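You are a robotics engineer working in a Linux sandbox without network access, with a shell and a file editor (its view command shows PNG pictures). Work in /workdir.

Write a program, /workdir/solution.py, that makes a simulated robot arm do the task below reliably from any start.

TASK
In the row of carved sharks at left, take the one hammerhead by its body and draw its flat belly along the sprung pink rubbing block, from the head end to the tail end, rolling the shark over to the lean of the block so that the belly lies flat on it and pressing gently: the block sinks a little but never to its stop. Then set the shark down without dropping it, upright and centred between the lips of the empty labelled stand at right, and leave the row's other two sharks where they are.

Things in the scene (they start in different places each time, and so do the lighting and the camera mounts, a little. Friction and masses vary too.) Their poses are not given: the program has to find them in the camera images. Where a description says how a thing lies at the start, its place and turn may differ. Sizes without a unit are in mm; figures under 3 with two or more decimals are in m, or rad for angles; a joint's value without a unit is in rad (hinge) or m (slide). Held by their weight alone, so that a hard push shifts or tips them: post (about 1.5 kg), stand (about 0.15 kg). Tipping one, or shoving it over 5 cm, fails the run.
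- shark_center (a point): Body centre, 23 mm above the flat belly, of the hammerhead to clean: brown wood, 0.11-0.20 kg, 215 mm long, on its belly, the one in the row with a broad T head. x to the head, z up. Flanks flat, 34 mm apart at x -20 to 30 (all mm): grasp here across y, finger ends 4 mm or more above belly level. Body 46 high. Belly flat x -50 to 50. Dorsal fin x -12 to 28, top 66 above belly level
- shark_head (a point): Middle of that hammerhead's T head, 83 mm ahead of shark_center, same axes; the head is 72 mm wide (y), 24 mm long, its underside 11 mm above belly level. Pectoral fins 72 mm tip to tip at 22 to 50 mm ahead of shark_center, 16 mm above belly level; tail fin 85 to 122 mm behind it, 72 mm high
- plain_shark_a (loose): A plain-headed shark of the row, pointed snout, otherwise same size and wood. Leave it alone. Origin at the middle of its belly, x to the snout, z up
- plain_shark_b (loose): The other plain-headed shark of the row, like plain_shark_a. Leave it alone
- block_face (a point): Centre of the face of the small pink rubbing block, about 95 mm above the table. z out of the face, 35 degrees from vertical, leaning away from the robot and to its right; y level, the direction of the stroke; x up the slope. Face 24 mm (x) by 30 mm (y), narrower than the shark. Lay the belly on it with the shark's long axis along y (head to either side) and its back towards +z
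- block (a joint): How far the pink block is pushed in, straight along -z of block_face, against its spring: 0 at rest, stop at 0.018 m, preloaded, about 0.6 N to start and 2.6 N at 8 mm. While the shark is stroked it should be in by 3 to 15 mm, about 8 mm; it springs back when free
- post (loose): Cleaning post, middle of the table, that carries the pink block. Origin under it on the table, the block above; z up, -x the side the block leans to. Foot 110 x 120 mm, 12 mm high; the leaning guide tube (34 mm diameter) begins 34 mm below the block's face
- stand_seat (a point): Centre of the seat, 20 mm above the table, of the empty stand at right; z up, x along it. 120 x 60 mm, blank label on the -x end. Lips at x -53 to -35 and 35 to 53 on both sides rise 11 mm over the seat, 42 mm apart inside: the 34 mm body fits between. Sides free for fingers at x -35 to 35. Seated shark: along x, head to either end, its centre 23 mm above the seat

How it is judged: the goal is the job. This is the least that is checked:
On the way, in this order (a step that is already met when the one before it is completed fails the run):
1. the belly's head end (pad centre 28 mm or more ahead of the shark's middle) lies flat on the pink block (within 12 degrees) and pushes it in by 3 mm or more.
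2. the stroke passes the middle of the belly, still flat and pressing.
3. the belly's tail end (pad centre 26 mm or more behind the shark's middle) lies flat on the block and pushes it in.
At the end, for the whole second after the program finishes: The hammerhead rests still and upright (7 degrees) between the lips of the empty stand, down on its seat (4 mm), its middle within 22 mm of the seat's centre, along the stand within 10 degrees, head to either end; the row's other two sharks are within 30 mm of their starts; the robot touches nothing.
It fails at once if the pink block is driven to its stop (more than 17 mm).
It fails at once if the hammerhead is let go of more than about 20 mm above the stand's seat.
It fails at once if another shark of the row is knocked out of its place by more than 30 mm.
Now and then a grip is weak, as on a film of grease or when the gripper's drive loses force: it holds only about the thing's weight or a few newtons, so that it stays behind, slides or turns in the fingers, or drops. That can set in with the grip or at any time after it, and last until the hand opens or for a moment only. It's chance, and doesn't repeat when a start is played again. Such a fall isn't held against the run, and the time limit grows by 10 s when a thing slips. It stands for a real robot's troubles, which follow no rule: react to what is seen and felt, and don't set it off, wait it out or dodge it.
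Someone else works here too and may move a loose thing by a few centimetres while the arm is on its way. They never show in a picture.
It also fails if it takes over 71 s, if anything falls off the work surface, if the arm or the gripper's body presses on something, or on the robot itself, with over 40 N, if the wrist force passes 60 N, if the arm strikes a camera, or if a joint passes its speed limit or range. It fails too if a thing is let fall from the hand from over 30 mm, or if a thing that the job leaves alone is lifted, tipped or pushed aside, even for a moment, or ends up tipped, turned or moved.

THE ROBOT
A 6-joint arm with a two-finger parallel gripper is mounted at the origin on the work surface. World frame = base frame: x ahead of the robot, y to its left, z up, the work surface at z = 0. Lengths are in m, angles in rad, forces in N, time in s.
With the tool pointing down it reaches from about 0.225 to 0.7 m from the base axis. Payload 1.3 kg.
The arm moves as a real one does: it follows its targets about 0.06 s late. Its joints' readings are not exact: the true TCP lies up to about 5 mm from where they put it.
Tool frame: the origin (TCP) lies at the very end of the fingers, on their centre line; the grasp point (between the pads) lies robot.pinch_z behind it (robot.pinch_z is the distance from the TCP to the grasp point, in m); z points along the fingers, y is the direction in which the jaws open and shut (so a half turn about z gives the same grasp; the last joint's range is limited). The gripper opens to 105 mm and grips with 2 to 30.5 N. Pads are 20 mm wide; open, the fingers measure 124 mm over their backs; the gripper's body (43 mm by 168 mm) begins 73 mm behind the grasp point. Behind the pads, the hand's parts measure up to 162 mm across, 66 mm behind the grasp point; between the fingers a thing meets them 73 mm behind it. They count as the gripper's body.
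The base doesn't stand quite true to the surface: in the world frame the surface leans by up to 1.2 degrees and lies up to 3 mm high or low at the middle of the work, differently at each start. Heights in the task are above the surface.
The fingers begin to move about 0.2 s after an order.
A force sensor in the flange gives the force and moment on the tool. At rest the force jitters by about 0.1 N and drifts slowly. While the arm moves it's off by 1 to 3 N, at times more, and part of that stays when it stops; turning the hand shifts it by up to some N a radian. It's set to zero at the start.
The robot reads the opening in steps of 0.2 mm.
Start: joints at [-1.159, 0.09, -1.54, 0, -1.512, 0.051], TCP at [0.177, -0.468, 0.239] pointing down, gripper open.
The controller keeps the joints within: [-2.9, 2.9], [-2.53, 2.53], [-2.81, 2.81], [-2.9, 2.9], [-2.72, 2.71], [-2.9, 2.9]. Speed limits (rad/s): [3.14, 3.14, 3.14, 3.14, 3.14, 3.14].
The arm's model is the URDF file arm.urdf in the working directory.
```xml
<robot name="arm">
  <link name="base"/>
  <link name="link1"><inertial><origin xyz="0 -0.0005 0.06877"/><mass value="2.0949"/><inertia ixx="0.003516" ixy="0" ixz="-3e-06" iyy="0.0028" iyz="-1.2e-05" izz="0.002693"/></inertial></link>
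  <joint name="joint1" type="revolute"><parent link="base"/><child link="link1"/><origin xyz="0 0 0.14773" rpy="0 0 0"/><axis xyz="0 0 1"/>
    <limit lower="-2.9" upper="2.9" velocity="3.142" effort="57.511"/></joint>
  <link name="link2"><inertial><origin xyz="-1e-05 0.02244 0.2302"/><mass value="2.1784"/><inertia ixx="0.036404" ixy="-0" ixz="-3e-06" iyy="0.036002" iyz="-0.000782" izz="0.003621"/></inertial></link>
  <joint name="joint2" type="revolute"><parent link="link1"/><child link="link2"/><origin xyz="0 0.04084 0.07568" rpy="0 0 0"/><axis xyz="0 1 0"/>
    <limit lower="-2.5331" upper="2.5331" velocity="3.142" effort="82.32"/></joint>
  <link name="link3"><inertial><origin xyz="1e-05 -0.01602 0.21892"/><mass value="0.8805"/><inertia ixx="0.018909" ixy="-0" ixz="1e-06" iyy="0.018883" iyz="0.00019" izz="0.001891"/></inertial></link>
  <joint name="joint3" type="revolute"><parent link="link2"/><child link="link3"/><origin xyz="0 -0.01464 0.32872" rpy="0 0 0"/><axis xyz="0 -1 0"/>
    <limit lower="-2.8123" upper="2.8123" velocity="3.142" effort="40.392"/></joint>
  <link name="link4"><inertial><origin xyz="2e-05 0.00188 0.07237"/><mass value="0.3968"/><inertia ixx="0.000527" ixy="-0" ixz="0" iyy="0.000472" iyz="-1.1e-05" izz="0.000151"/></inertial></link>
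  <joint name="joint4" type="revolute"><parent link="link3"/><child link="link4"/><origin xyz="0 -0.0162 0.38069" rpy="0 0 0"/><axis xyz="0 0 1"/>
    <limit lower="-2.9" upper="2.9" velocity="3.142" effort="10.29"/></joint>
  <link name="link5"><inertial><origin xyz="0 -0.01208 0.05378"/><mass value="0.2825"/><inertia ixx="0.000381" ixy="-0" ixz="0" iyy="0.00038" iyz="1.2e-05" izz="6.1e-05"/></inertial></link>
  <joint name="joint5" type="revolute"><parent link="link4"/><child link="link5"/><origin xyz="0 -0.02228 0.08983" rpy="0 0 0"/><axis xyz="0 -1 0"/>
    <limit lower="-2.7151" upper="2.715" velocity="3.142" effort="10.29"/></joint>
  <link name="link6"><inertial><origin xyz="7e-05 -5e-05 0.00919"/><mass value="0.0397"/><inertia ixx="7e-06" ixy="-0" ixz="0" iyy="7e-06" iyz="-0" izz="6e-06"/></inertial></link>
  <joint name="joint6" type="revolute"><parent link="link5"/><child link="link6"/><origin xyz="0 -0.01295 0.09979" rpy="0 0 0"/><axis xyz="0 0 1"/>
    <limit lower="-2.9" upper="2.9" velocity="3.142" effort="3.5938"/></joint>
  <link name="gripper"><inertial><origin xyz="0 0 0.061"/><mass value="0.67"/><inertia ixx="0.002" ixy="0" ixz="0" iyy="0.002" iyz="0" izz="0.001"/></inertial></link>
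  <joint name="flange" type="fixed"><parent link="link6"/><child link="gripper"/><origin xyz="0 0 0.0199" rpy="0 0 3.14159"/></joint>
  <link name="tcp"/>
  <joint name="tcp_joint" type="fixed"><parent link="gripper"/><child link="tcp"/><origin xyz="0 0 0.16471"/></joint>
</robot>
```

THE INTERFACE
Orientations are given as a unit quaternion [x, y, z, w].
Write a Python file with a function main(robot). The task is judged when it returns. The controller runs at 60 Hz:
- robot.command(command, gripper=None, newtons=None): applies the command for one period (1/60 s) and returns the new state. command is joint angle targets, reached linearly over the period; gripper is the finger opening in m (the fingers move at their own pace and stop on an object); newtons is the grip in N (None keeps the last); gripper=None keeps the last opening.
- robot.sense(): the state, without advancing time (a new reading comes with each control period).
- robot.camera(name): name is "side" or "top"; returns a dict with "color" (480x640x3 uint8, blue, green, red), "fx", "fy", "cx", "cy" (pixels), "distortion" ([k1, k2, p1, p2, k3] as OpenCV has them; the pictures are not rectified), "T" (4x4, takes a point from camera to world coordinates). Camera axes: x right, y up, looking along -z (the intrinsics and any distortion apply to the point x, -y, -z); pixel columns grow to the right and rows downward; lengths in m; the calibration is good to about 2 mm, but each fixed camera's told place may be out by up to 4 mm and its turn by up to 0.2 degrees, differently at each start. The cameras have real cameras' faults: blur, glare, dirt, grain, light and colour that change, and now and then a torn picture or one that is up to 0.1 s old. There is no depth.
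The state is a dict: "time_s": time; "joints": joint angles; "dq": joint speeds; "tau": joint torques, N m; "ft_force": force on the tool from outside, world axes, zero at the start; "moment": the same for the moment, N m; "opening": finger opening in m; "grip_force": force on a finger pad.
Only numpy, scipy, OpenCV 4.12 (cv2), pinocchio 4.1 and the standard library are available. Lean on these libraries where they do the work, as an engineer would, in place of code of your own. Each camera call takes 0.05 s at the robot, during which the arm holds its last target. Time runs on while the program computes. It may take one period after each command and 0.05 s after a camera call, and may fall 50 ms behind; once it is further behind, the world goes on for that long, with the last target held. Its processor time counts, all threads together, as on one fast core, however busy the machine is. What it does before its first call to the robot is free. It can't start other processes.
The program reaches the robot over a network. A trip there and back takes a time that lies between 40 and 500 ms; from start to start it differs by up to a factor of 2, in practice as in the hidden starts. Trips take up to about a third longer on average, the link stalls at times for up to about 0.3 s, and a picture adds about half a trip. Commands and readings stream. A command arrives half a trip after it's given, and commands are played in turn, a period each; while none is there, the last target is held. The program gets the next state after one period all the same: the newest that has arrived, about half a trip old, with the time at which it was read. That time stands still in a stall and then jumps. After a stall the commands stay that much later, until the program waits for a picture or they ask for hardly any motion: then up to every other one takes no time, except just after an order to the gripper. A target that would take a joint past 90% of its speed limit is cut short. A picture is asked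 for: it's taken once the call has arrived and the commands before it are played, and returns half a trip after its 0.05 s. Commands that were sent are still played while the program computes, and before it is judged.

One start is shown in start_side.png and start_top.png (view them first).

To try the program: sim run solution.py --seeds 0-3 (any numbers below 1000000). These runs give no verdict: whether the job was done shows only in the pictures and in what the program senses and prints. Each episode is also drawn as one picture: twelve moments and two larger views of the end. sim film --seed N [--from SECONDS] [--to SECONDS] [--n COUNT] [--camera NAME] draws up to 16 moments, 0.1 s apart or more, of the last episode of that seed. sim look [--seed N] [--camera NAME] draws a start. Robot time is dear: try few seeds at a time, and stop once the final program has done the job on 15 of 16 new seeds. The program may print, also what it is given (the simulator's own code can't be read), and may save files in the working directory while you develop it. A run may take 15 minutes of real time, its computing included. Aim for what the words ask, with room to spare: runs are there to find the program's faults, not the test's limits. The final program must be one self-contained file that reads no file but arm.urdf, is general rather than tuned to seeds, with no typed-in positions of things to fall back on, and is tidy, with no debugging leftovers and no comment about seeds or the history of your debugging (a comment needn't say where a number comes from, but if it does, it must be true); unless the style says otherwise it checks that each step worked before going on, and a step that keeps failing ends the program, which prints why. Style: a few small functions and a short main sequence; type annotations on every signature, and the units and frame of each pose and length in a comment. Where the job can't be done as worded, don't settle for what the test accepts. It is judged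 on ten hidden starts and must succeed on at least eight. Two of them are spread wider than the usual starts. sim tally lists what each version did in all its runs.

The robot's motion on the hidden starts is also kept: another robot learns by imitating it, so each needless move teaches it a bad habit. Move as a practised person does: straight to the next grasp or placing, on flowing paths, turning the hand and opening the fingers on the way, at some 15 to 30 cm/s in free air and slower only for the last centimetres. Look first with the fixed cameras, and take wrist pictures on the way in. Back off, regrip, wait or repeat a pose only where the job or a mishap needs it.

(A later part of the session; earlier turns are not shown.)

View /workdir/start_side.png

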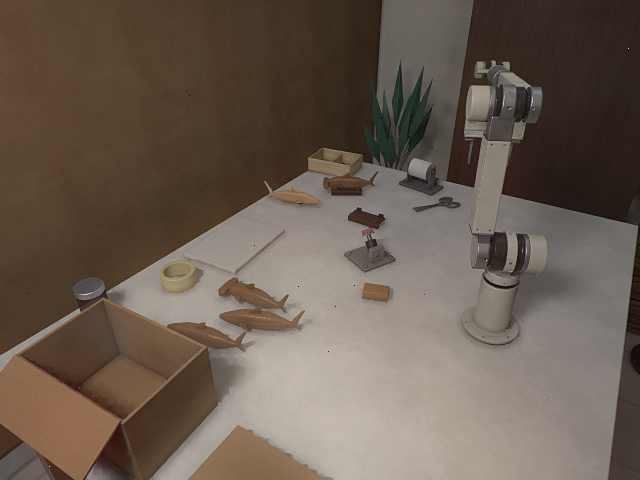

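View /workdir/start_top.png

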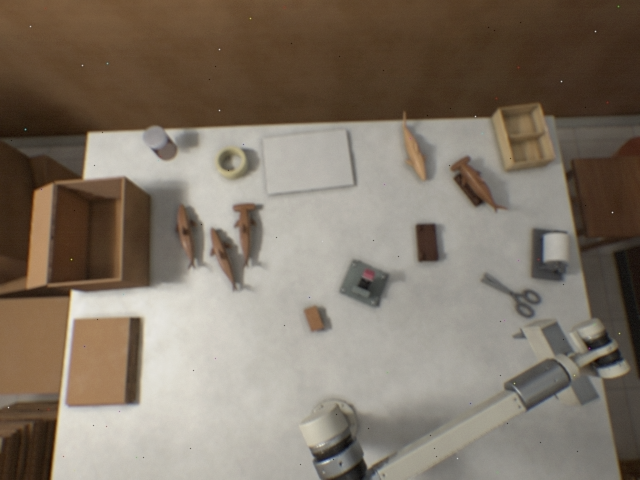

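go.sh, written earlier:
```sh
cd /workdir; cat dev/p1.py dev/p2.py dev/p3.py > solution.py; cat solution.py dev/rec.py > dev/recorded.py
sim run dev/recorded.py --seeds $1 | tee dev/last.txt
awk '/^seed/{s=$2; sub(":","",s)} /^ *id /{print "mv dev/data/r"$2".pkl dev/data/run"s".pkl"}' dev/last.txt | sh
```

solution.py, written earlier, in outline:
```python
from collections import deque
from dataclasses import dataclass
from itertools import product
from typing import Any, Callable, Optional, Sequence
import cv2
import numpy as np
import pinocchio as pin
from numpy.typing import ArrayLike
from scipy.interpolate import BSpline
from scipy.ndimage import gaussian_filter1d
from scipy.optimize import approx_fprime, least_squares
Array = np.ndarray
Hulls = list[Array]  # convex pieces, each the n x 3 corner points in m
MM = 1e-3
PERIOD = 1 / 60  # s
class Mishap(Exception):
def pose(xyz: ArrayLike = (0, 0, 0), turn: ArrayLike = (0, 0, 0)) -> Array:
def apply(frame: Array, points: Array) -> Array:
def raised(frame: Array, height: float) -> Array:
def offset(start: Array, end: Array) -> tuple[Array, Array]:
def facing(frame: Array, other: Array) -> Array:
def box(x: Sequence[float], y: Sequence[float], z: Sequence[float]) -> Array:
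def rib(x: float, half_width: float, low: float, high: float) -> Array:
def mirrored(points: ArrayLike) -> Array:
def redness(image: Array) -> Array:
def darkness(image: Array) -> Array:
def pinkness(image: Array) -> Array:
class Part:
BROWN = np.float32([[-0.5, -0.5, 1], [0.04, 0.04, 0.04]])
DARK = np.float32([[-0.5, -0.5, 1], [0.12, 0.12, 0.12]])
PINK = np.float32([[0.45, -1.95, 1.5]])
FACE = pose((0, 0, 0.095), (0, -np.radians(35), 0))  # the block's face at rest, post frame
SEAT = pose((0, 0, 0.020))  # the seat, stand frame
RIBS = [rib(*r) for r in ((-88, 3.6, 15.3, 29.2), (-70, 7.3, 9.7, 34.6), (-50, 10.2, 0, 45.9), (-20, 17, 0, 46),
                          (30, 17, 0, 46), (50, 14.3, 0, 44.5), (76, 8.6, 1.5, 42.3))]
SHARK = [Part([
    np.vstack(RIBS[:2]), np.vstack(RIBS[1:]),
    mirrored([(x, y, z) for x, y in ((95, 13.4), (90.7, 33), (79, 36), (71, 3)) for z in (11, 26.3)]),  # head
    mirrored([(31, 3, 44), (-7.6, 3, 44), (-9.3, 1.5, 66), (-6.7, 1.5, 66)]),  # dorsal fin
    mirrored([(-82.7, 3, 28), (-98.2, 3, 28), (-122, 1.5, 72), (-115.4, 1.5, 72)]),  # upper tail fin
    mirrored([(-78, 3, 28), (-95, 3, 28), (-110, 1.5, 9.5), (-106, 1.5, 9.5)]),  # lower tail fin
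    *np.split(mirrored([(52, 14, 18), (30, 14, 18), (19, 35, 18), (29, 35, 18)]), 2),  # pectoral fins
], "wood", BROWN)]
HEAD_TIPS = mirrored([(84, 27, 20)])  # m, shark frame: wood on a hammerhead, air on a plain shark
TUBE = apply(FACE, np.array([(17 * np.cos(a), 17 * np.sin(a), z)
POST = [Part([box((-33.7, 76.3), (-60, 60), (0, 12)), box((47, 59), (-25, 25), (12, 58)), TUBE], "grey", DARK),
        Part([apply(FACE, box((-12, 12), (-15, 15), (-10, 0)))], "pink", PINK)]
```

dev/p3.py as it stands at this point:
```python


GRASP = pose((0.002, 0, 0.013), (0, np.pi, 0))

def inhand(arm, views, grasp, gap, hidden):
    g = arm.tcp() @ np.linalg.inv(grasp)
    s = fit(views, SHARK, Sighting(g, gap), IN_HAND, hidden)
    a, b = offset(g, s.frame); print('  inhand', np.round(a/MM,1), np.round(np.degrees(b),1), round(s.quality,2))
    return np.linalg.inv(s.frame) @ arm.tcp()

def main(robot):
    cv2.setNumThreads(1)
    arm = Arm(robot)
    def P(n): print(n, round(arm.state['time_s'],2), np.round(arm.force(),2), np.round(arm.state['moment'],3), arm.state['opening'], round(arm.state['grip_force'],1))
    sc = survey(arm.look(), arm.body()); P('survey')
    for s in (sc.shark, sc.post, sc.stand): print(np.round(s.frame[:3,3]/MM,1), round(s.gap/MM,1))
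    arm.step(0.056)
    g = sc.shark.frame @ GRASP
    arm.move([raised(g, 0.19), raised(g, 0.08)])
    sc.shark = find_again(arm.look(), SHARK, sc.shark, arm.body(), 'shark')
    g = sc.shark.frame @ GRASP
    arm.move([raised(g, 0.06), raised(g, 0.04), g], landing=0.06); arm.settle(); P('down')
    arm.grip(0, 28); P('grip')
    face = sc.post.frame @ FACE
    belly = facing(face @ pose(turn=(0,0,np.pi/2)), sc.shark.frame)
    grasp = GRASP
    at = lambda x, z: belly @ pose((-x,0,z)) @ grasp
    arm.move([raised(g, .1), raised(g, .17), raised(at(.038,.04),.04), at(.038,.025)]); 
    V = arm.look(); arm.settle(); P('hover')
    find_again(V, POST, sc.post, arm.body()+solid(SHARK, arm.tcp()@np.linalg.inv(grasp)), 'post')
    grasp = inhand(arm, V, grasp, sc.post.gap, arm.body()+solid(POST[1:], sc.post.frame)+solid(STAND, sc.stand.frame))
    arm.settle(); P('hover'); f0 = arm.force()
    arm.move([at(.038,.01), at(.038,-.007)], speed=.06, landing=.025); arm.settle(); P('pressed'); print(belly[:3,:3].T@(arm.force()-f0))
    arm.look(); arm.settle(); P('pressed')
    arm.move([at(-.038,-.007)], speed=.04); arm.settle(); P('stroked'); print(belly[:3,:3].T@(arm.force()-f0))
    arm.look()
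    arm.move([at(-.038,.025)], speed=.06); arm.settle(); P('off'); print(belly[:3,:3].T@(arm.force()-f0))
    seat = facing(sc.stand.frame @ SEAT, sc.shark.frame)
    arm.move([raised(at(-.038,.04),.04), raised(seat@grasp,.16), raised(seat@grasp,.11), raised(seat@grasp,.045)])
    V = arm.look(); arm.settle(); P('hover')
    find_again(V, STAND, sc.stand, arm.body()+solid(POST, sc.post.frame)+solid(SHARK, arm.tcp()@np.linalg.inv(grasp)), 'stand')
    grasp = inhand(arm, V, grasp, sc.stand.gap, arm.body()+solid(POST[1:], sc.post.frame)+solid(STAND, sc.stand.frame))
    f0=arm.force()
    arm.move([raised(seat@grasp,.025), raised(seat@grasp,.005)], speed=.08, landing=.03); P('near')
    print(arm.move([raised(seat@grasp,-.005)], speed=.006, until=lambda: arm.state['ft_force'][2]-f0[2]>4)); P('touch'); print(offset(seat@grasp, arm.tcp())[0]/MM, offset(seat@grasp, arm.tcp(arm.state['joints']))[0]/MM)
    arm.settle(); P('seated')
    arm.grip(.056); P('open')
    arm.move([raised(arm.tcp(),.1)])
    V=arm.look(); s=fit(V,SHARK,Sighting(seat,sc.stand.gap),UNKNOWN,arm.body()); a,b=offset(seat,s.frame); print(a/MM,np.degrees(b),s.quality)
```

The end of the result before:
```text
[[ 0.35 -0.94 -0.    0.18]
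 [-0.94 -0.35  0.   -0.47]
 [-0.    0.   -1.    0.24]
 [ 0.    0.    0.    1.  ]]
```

```bash
cd /workdir; sed -i 's/(0, np.pi, 0))/(np.pi, 0, 0))/' dev/p3.py; time sh dev/go.sh 0-2
```

```text
seed 0: ran (24.52 s, 1.26 s of it while the program computed)
  peaks (forces smoothed over 0.04 s; joint_speed as a share of its limit): {'wrist_N': 6.78, 'joint_speed': 0.45}
  printed:
    survey 0.38 [0. 0. 0.] [-0.002  0.003  0.002] 0.10512300000000001 0.0
    [497.1 413.1   6.3] -7.3
    [465.5 -25.8  -5. ] -3.7
    [ 621.5 -284.7  -10.1] -6.6
      again shark [ 0.2 -0.1  0. ] [ 0.  -0.  -0.1] 0.86
    down 6.67 [-9.29 -2.53  0.07] [-0.078  0.318  0.072] 0.056079000000000004 0.0
    grip 7.23 [-9.04 -1.99  0.34] [0.014 0.313 0.072] 0.033969 27.9
    hover 10.46 [ -8.81 -15.23   1.36] [-0.476 -0.159  0.469] 0.033969 27.9
      again post [0.1 0.9 0. ] [ 0.  -0.  -1.7] 0.83
      inhand [ 6.1 -2.1 -0.1] [-0.  -0.1 -0. ] 0.81
    hover 10.72 [ -8.74 -15.24   1.46] [-0.481 -0.156  0.467] 0.033969 27.9
    pressed 11.93 [ -6.08 -15.77   3.52] [-0.295 -0.282  0.301] 0.033969 27.9
    [ 0.32304071 -1.0256009   3.23521112]
    pressed 12.43 [ -6.33 -15.46   3.6 ] [-0.312 -0.311  0.299] 0.033969 27.9
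    stroked 14.71 [ -7.18 -17.19   3.24] [-0.66  -0.133  0.601] 0.033969 27.9
    [-1.37002131 -0.68742685  2.66184704]
    off 16.11 [ -9.08 -15.34   0.65] [-0.484 -0.155  0.468] 0.033969 27.9
    [-0.20686937 -0.22530708 -0.8251548 ]
    hover 18.97 [-8.06 -2.44 -1.97] [-0.087  0.3    0.046] 0.033969 27.9
      again stand [ 0.2 -0.2  0. ] [0. 0. 0.] 0.78
      inhand [ 2.1  3.4 -4. ] [-0.  -0.4 -0. ] 0.87
    near 20.02 [-8.57 -2.09 -1.49] [-0.049  0.296  0.056] 0.033969 27.9
    True
    touch 20.85 [-9.85 -1.54  5.37] [0.123 0.442 0.084] 0.033969 27.9
    [-9.78874091e-03 -1.16982850e-05 -1.07304946e+00] [ 1.41301965  0.29338924 -4.25471754]
    seated 20.94 [-10.28  -1.53   6.44] [0.141 0.483 0.08 ] 0.033969 27.9
    open 21.56 [-8.25 -1.64 -0.06] [-0.055  0.285  0.06 ] 0.055878000000000004 0.0
    [-0.64203848  1.1950693   2.99804879] [ 0.         -0.         -0.16391814] 0.8286854028701782
    id 2597230
seed 1: ran (24.36 s, 1.18 s of it while the program computed)
  peaks (forces smoothed over 0.04 s; joint_speed as a share of its limit): {'wrist_N': 7.18, 'joint_speed': 0.36}
  printed:
    survey 0.4 [0. 0. 0.] [ 0.003 -0.    -0.001] 0.10512300000000001 0.0
    [429.3 365.2   6.5] 1.8
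    [451.5   8.    3.9] -0.4
    [ 583.9 -333.6    1.3] 1.1
      again shark [-0.1 -0.1  0. ] [ 0.  -0.  -0.1] 0.77
    down 6.42 [1.38 8.62 0.09] [ 0.036 -0.003  0.152] 0.056079000000000004 0.0
    grip 6.96 [2.34 8.94 0.27] [ 0.045 -0.02   0.156] 0.033969 27.8
    hover 9.93 [ 1.17  8.71 -0.85] [-0.277 -0.286  0.105] 0.033969 27.8
      again post [0.5 0.1 0. ] [0.  0.  0.4] 0.6
      inhand [ 6.7  8.1 -5.9] [-0.  1. -0.] 0.72
    hover 10.19 [ 1.49  8.49 -0.95] [-0.281 -0.297  0.094] 0.033969 27.8
    pressed 11.34 [3.09 6.23 0.7 ] [-0.331 -0.366  0.037] 0.033969 27.8
    [-0.35195926 -1.30757171  2.92782249]
    pressed 11.9 [3.18 5.92 0.65] [-0.35  -0.383  0.021] 0.033969 27.8
    stroked 14.22 [2.38 6.84 1.21] [-0.393 -0.182  0.196] 0.033969 27.8
    [-0.4630404  -0.24951274  2.81510954]
    off 15.7 [ 1.27  8.54 -2.21] [-0.299 -0.27   0.099] 0.033969 27.8
    [-0.13480545 -0.57495775 -1.13422963]
    hover 18.39 [ 1.93  7.7  -0.96] [0.034 0.031 0.136] 0.033969 27.8
      again stand [ 0.2 -0.5  0. ] [0.  0.  0.9] 0.83
      inhand [-3.5 -1.4  4.3] [-0. -1. -0.] 0.75
    near 19.57 [ 2.04  7.75 -1.19] [0.031 0.013 0.143] 0.033969 27.8
    True
    touch 20.83 [0.35 8.25 6.01] [0.336 0.344 0.146] 0.033969 27.8
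    [-4.61573863e-04 -6.56863453e-07  1.62425163e+00] [ 0.92117929  0.84635572 -1.55131476]
    seated 20.93 [0.02 8.5  6.83] [0.371 0.385 0.151] 0.033969 27.8
    open 21.54 [2.07 8.21 0.58] [ 0.033 -0.019  0.143] 0.055878000000000004 0.0
    [ 1.86691562 -1.26326615 -0.32797821] [ 0.         -0.         -0.47538026] 0.7556555271148682
    id 2636645
seed 2: ran (25.19 s, 1.15 s of it while the program computed)
  peaks (forces smoothed over 0.04 s; joint_speed as a share of its limit): {'wrist_N': 12.59, 'joint_speed': 0.5}; upsets: ['post was moved 19 mm at 8.6 s']
  printed:
    survey 0.45 [0. 0. 0.] [0.007 0.    0.006] 0.10512300000000001 0.0
    [530.  220.3   3.7] 0.8
    [ 574.6 -163.5   -4.7] 1.0
    [ 459.  -400.7  -10.1] 2.5
      again shark [-0.4  0.2  0. ] [0. 0. 0.] 0.89
    down 6.19 [-0.    2.44  0.14] [-0.025  0.008  0.001] 0.056079000000000004 0.0
    grip 6.75 [0.24 2.72 0.43] [0.064 0.005 0.002] 0.033969 27.9
    hover 9.88 [-2.68  2.51 -0.12] [-0.13  -0.421  0.02 ] 0.033969 27.9
      again post [-18.4   5.1   0. ] [ 0.  -0.  -0.3] 0.86
      inhand [1.1 1.3 2.3] [ 0.   0.2 -0. ] 0.69
    hover 10.18 [-2.67  2.48 -0.21] [-0.124 -0.419  0.015] 0.033969 27.9
    pressed 11.44 [2.46 2.55 5.6 ] [ 0.316 -0.714 -0.325] 0.033969 27.9
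    [ 1.35891354 -0.71940818  7.58917379]
    pressed 11.98 [2.83 2.96 6.83] [ 0.419 -0.588 -0.338] 0.033969 27.9
    stroked 15.08 [ 4.38 -1.58  8.91] [-0.817 -0.38   0.485] 0.033768 28.0
    [-2.14966638 -1.19411632 11.96547346]
    off 17.01 [-2.63  1.88 -1.11] [-0.122 -0.399  0.001] 0.033768 28.0
    [-0.5681327  -0.6709329  -0.62741512]
    hover 19.86 [-0.17  2.34 -1.28] [-0.017  0.012 -0.006] 0.033768 28.0
      again stand [0.  0.1 0. ] [ 0.  -0.  -0.4] 0.83
      inhand [ 1.4  1.3 -3. ] [-0.  -0.7 -0. ] 0.93
    near 20.91 [-0.41  1.9  -1.01] [-0.025  0.009 -0.01 ] 0.033768 28.0
    True
    touch 21.61 [-2.5   5.57  5.95] [0.729 0.216 0.108] 0.033768 28.0
    [-1.73838795e-02 -6.09477241e-06 -1.76731945e+00] [ 0.45857596  0.63479359 -4.31836439]
    seated 21.73 [-2.67  5.23  7.47] [0.608 0.215 0.082] 0.033768 28.0
    open 22.38 [0.04 2.59 0.56] [-0.029 -0.003 -0.014] 0.055878000000000004 0.0
    [0.83052999 0.20942932 4.26297419] [ 0.         -0.         -0.32194438] 0.8609881401062012
    id 2485880
seed 0 drawn, picture: /workdir/pics/film_15_0.png
seed 1 drawn, picture: /workdir/pics/film_15_1.png
seed 2 drawn, picture: /workdir/pics/film_15_2.png
3 run

real	0m23.032s
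user	0m0.039s
sys	0m0.029s
```

View /workdir/pics/film_15_0.png

```bash
cd /workdir; cat > dev/plot.py <<'E'
import sys; sys.path.insert(0,'/workdir')
from solution import *
import pickle
class R:
    def sense(s): return dict(joints=np.zeros(6),ft_force=np.zeros(3),moment=np.zeros(3),time_s=0)
arm=Arm(R())
def panel(t,Y,title,W=1800,H=250):
    im=np.full((H,W,3),255,np.uint8); Y=np.array(Y).reshape(len(t),-1); lo,hi=Y.min(),Y.max()+1e-9
    X=lambda t:(60+(t-T0)/(T1-T0)*(W-70)); V=lambda y:H-15-(y-lo)/(hi-lo)*(H-30)
    for s in range(int(T0)+1,int(T1)+1): cv2.line(im,(int(X(s)),0),(int(X(s)),H),(225,)*3); cv2.putText(im,str(s),(int(X(s)),H-2),0,.4,(0,0,0))
    st=10**np.floor(np.log10((hi-lo)/2))
    for y in np.arange(np.ceil(lo/st)*st,hi,st): cv2.line(im,(60,int(V(y))),(W,int(V(y))),(225,)*3); cv2.putText(im,f'{y:.3g}',(2,int(V(y))+4),0,.4,(0,0,0))
    for k in range(Y.shape[1]): cv2.polylines(im,[np.c_[X(t),V(Y[:,k])].astype(np.int32)],False,[(0,0,220),(0,160,0),(220,0,0)][k],1,cv2.LINE_AA)
    cv2.putText(im,title,(70,15),0,.5,(0,0,0)); return im
if __name__=='__main__':
    log,pics=pickle.load(open(f'dev/data/run{sys.argv[1]}.pkl','rb')); T0,T1=map(float,sys.argv[2:4])
    log=[l for l in log if T0<=l[2]['time_s']<=T1]; t=np.array([l[2]['time_s'] for l in log])
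    M=[arm.tcp(l[2]['joints']) for l in log]; C=[arm.tcp(l[0]) for l in log]
    F=np.array([l[2]['ft_force'] for l in log]); Mo=np.array([l[2]['moment'] for l in log])
    Ft=np.array([m[:3,:3].T@f for m,f in zip(M,F)]); Mt=np.array([m[:3,:3].T@f for m,f in zip(M,Mo)])
    cv2.imwrite('/tmp/p.png',np.vstack([panel(t,[m[:3,3]-M[0][:3,3] for m in M],'pos'),panel(t,np.clip([offset(c,m)[0]*1e3 for c,m in zip(C,M)],-4,4),'lag tool mm'),panel(t,F-F[0],'F world'),panel(t,Ft-Ft[0],'F tool'),panel(t,Mt-Mt[0],'M tool'),panel(t,[(l[2]['opening']*1e3,l[2]['grip_force']) for l in log],'open, grip')]))
E
python3 dev/plot.py 1 5 22
```

View /tmp/p.png

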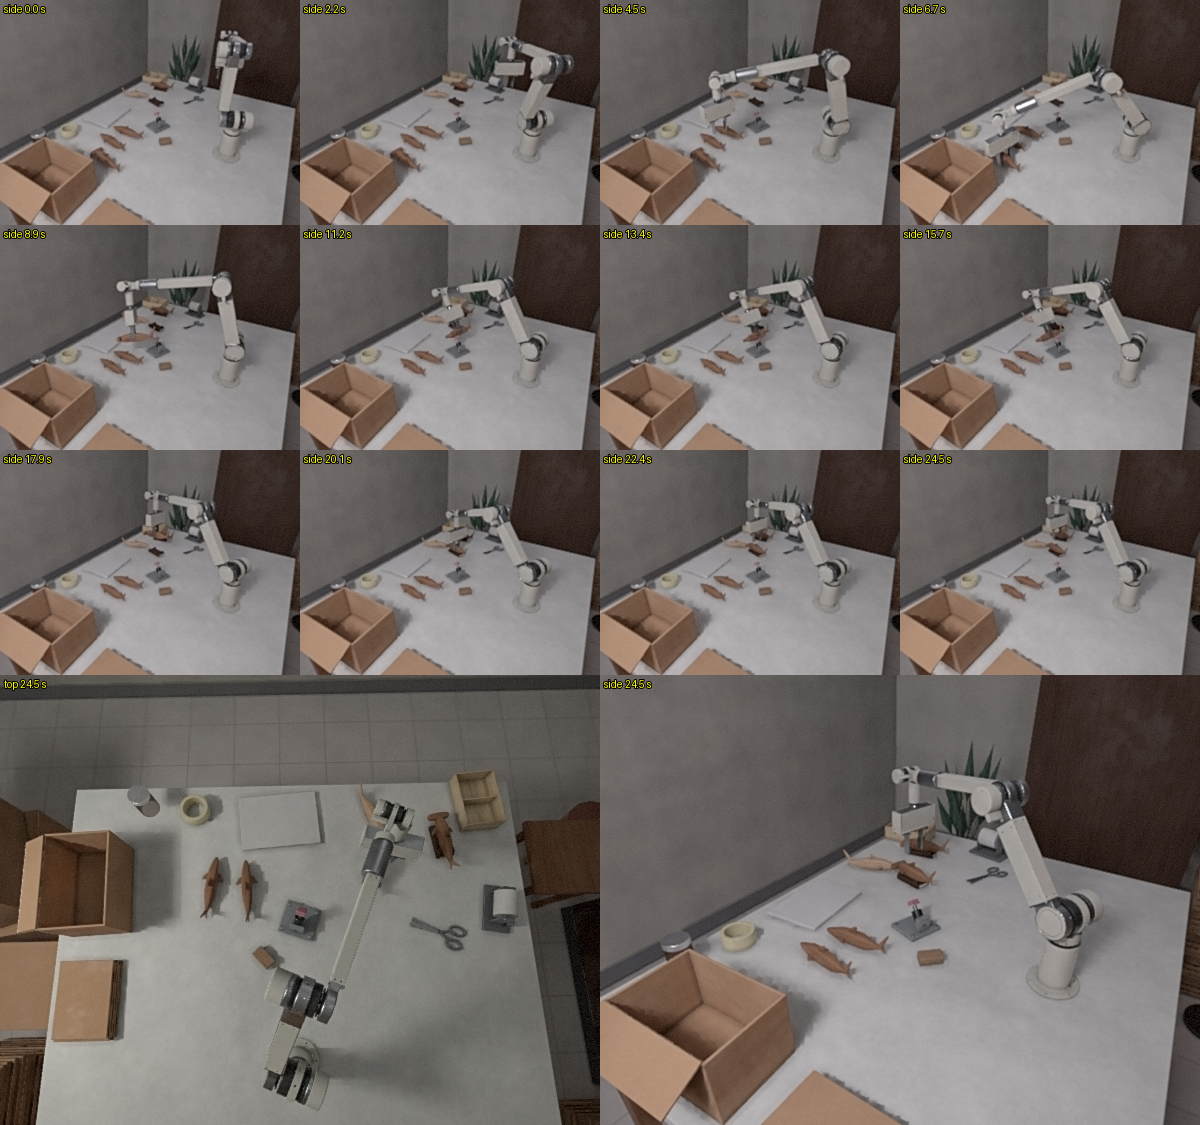

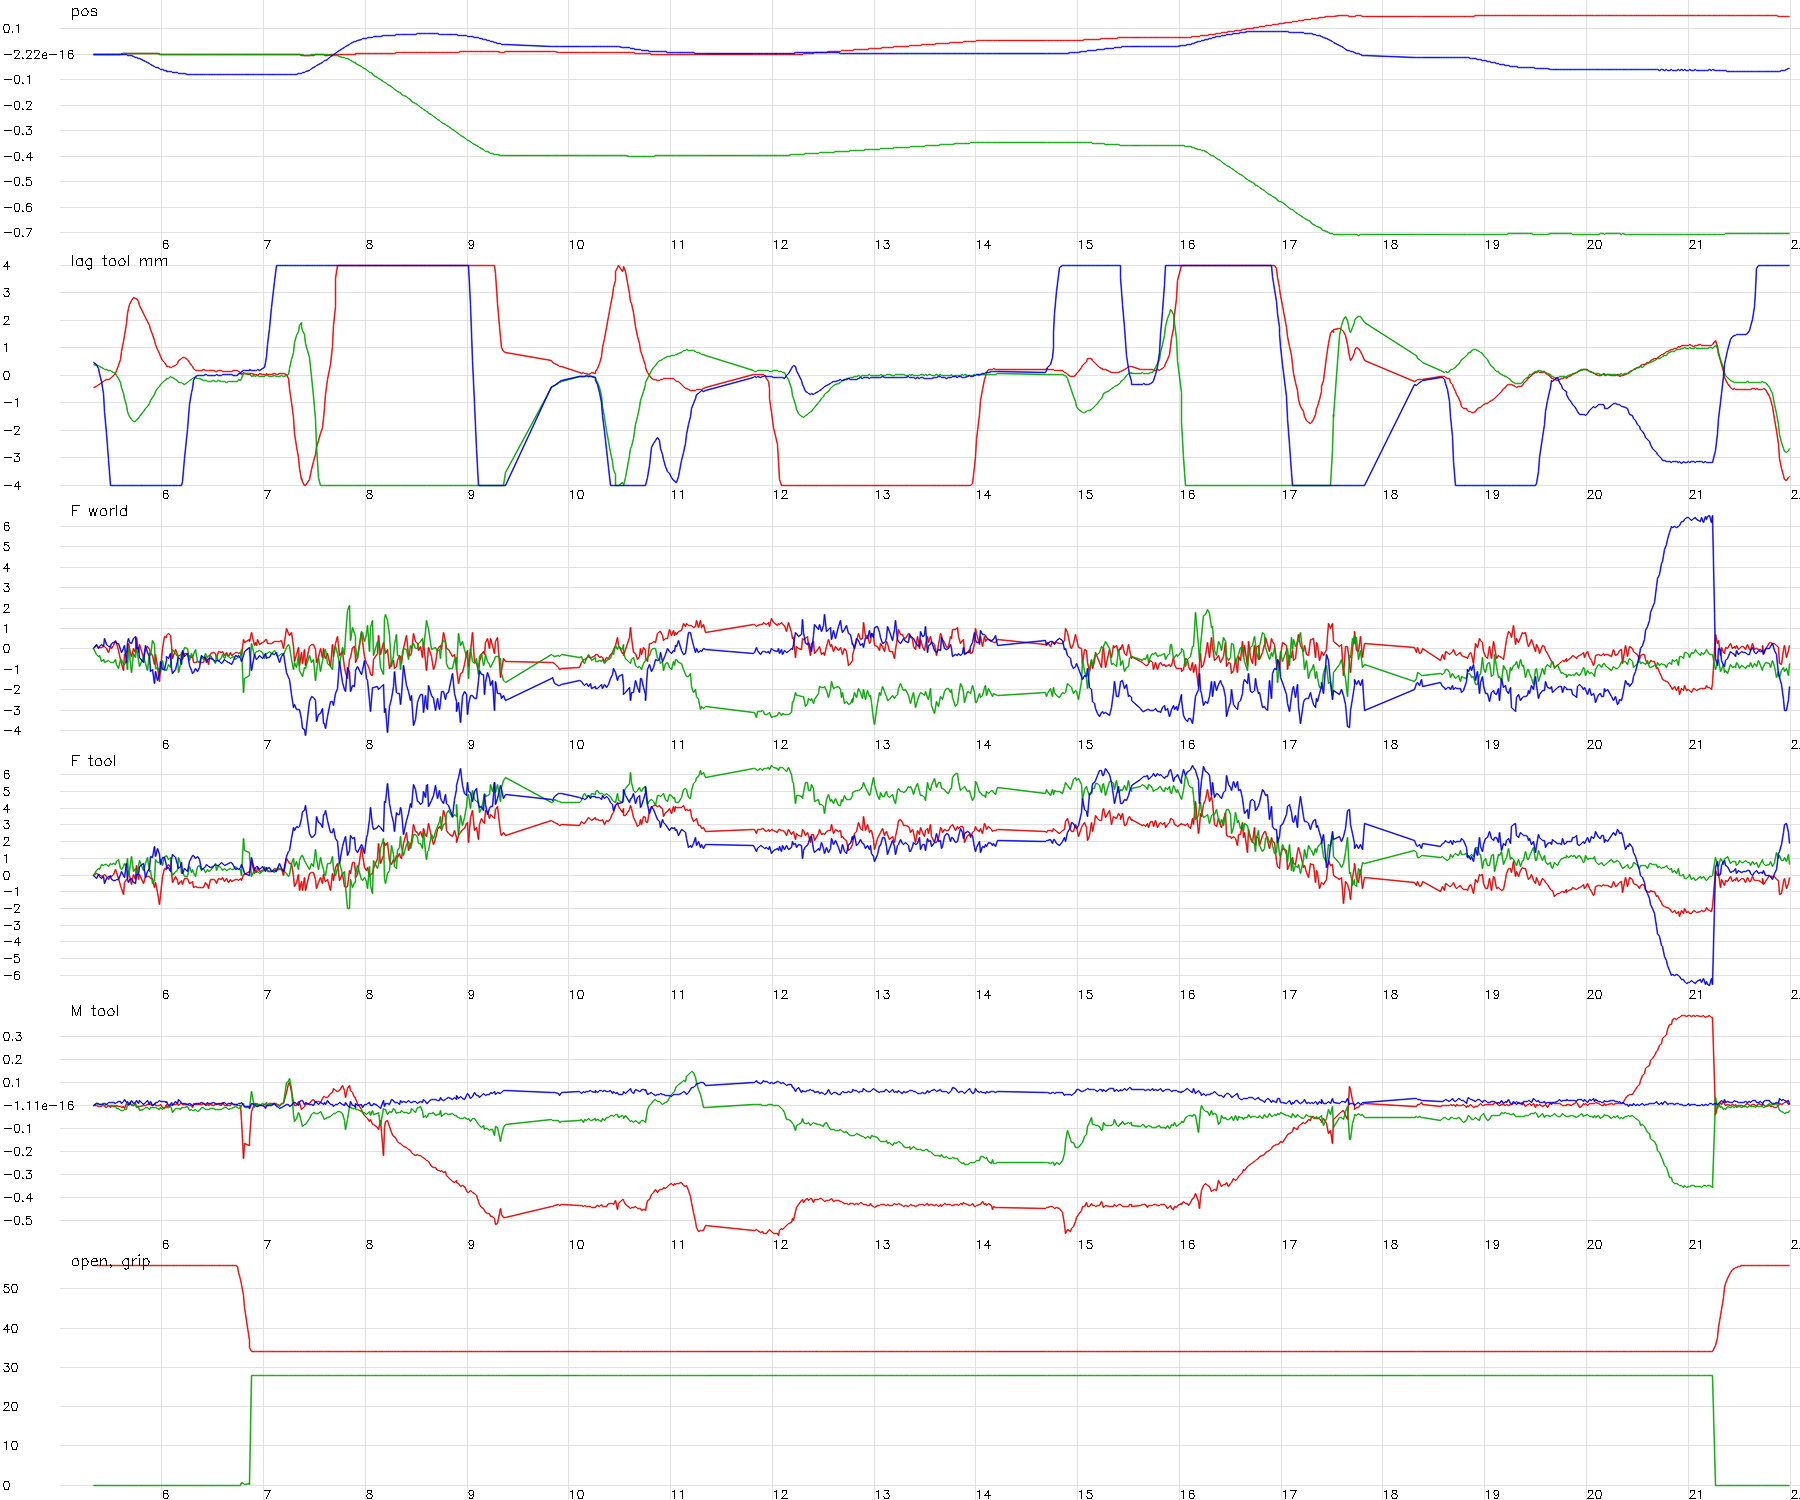

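```bash
cd /workdir; cat > dev/ov.py <<'E'
from plot import *
def ov(v,c3,layers,k=5,half=(50,42)):
    c=(v.project(np.array([c3]))[0]-half).astype(int); size=np.array(half)*2
    im=cv2.resize(np.clip(v.image[c[1]:c[1]+size[1],c[0]:c[0]+size[0]]*190,0,255).astype(np.uint8),None,fx=k,fy=k,interpolation=cv2.INTER_CUBIC)
    for hulls,col in zip(layers,[(255,255,0),(0,255,0),(0,255,255),(255,0,0)]):
        m=np.zeros(im.shape[:2],np.uint8)
        for h in hulls: cv2.fillConvexPoly(m,cv2.convexHull(((v.project(h)-c+.5)*k-.5).round().astype(np.int32)),255)
        cv2.drawContours(im,cv2.findContours(m,cv2.RETR_LIST,cv2.CHAIN_APPROX_NONE)[0],-1,col,1)
    return im
if __name__=='__main__':
    rows=[]
    for s in sys.argv[1].split(','):
        log,pics=pickle.load(open(f'dev/data/run{s}.pkl','rb'))
        for j in (0,1):
            r=[]
            for i in map(int,sys.argv[2].split(',')):
                n,c,k,st=pics[i+j]; arm.target=st['joints']; arm.state=st
                r.append(ov(View(n,c),arm.tcp()[:3,3]-[0,0,.02],[arm.body()],4))
            rows.append(np.hstack(r))
    cv2.imwrite('/tmp/z.png',np.vstack(rows))
E
python3 dev/ov.py 0,1,2 2,4,6,8,10
```

View /tmp/z.png

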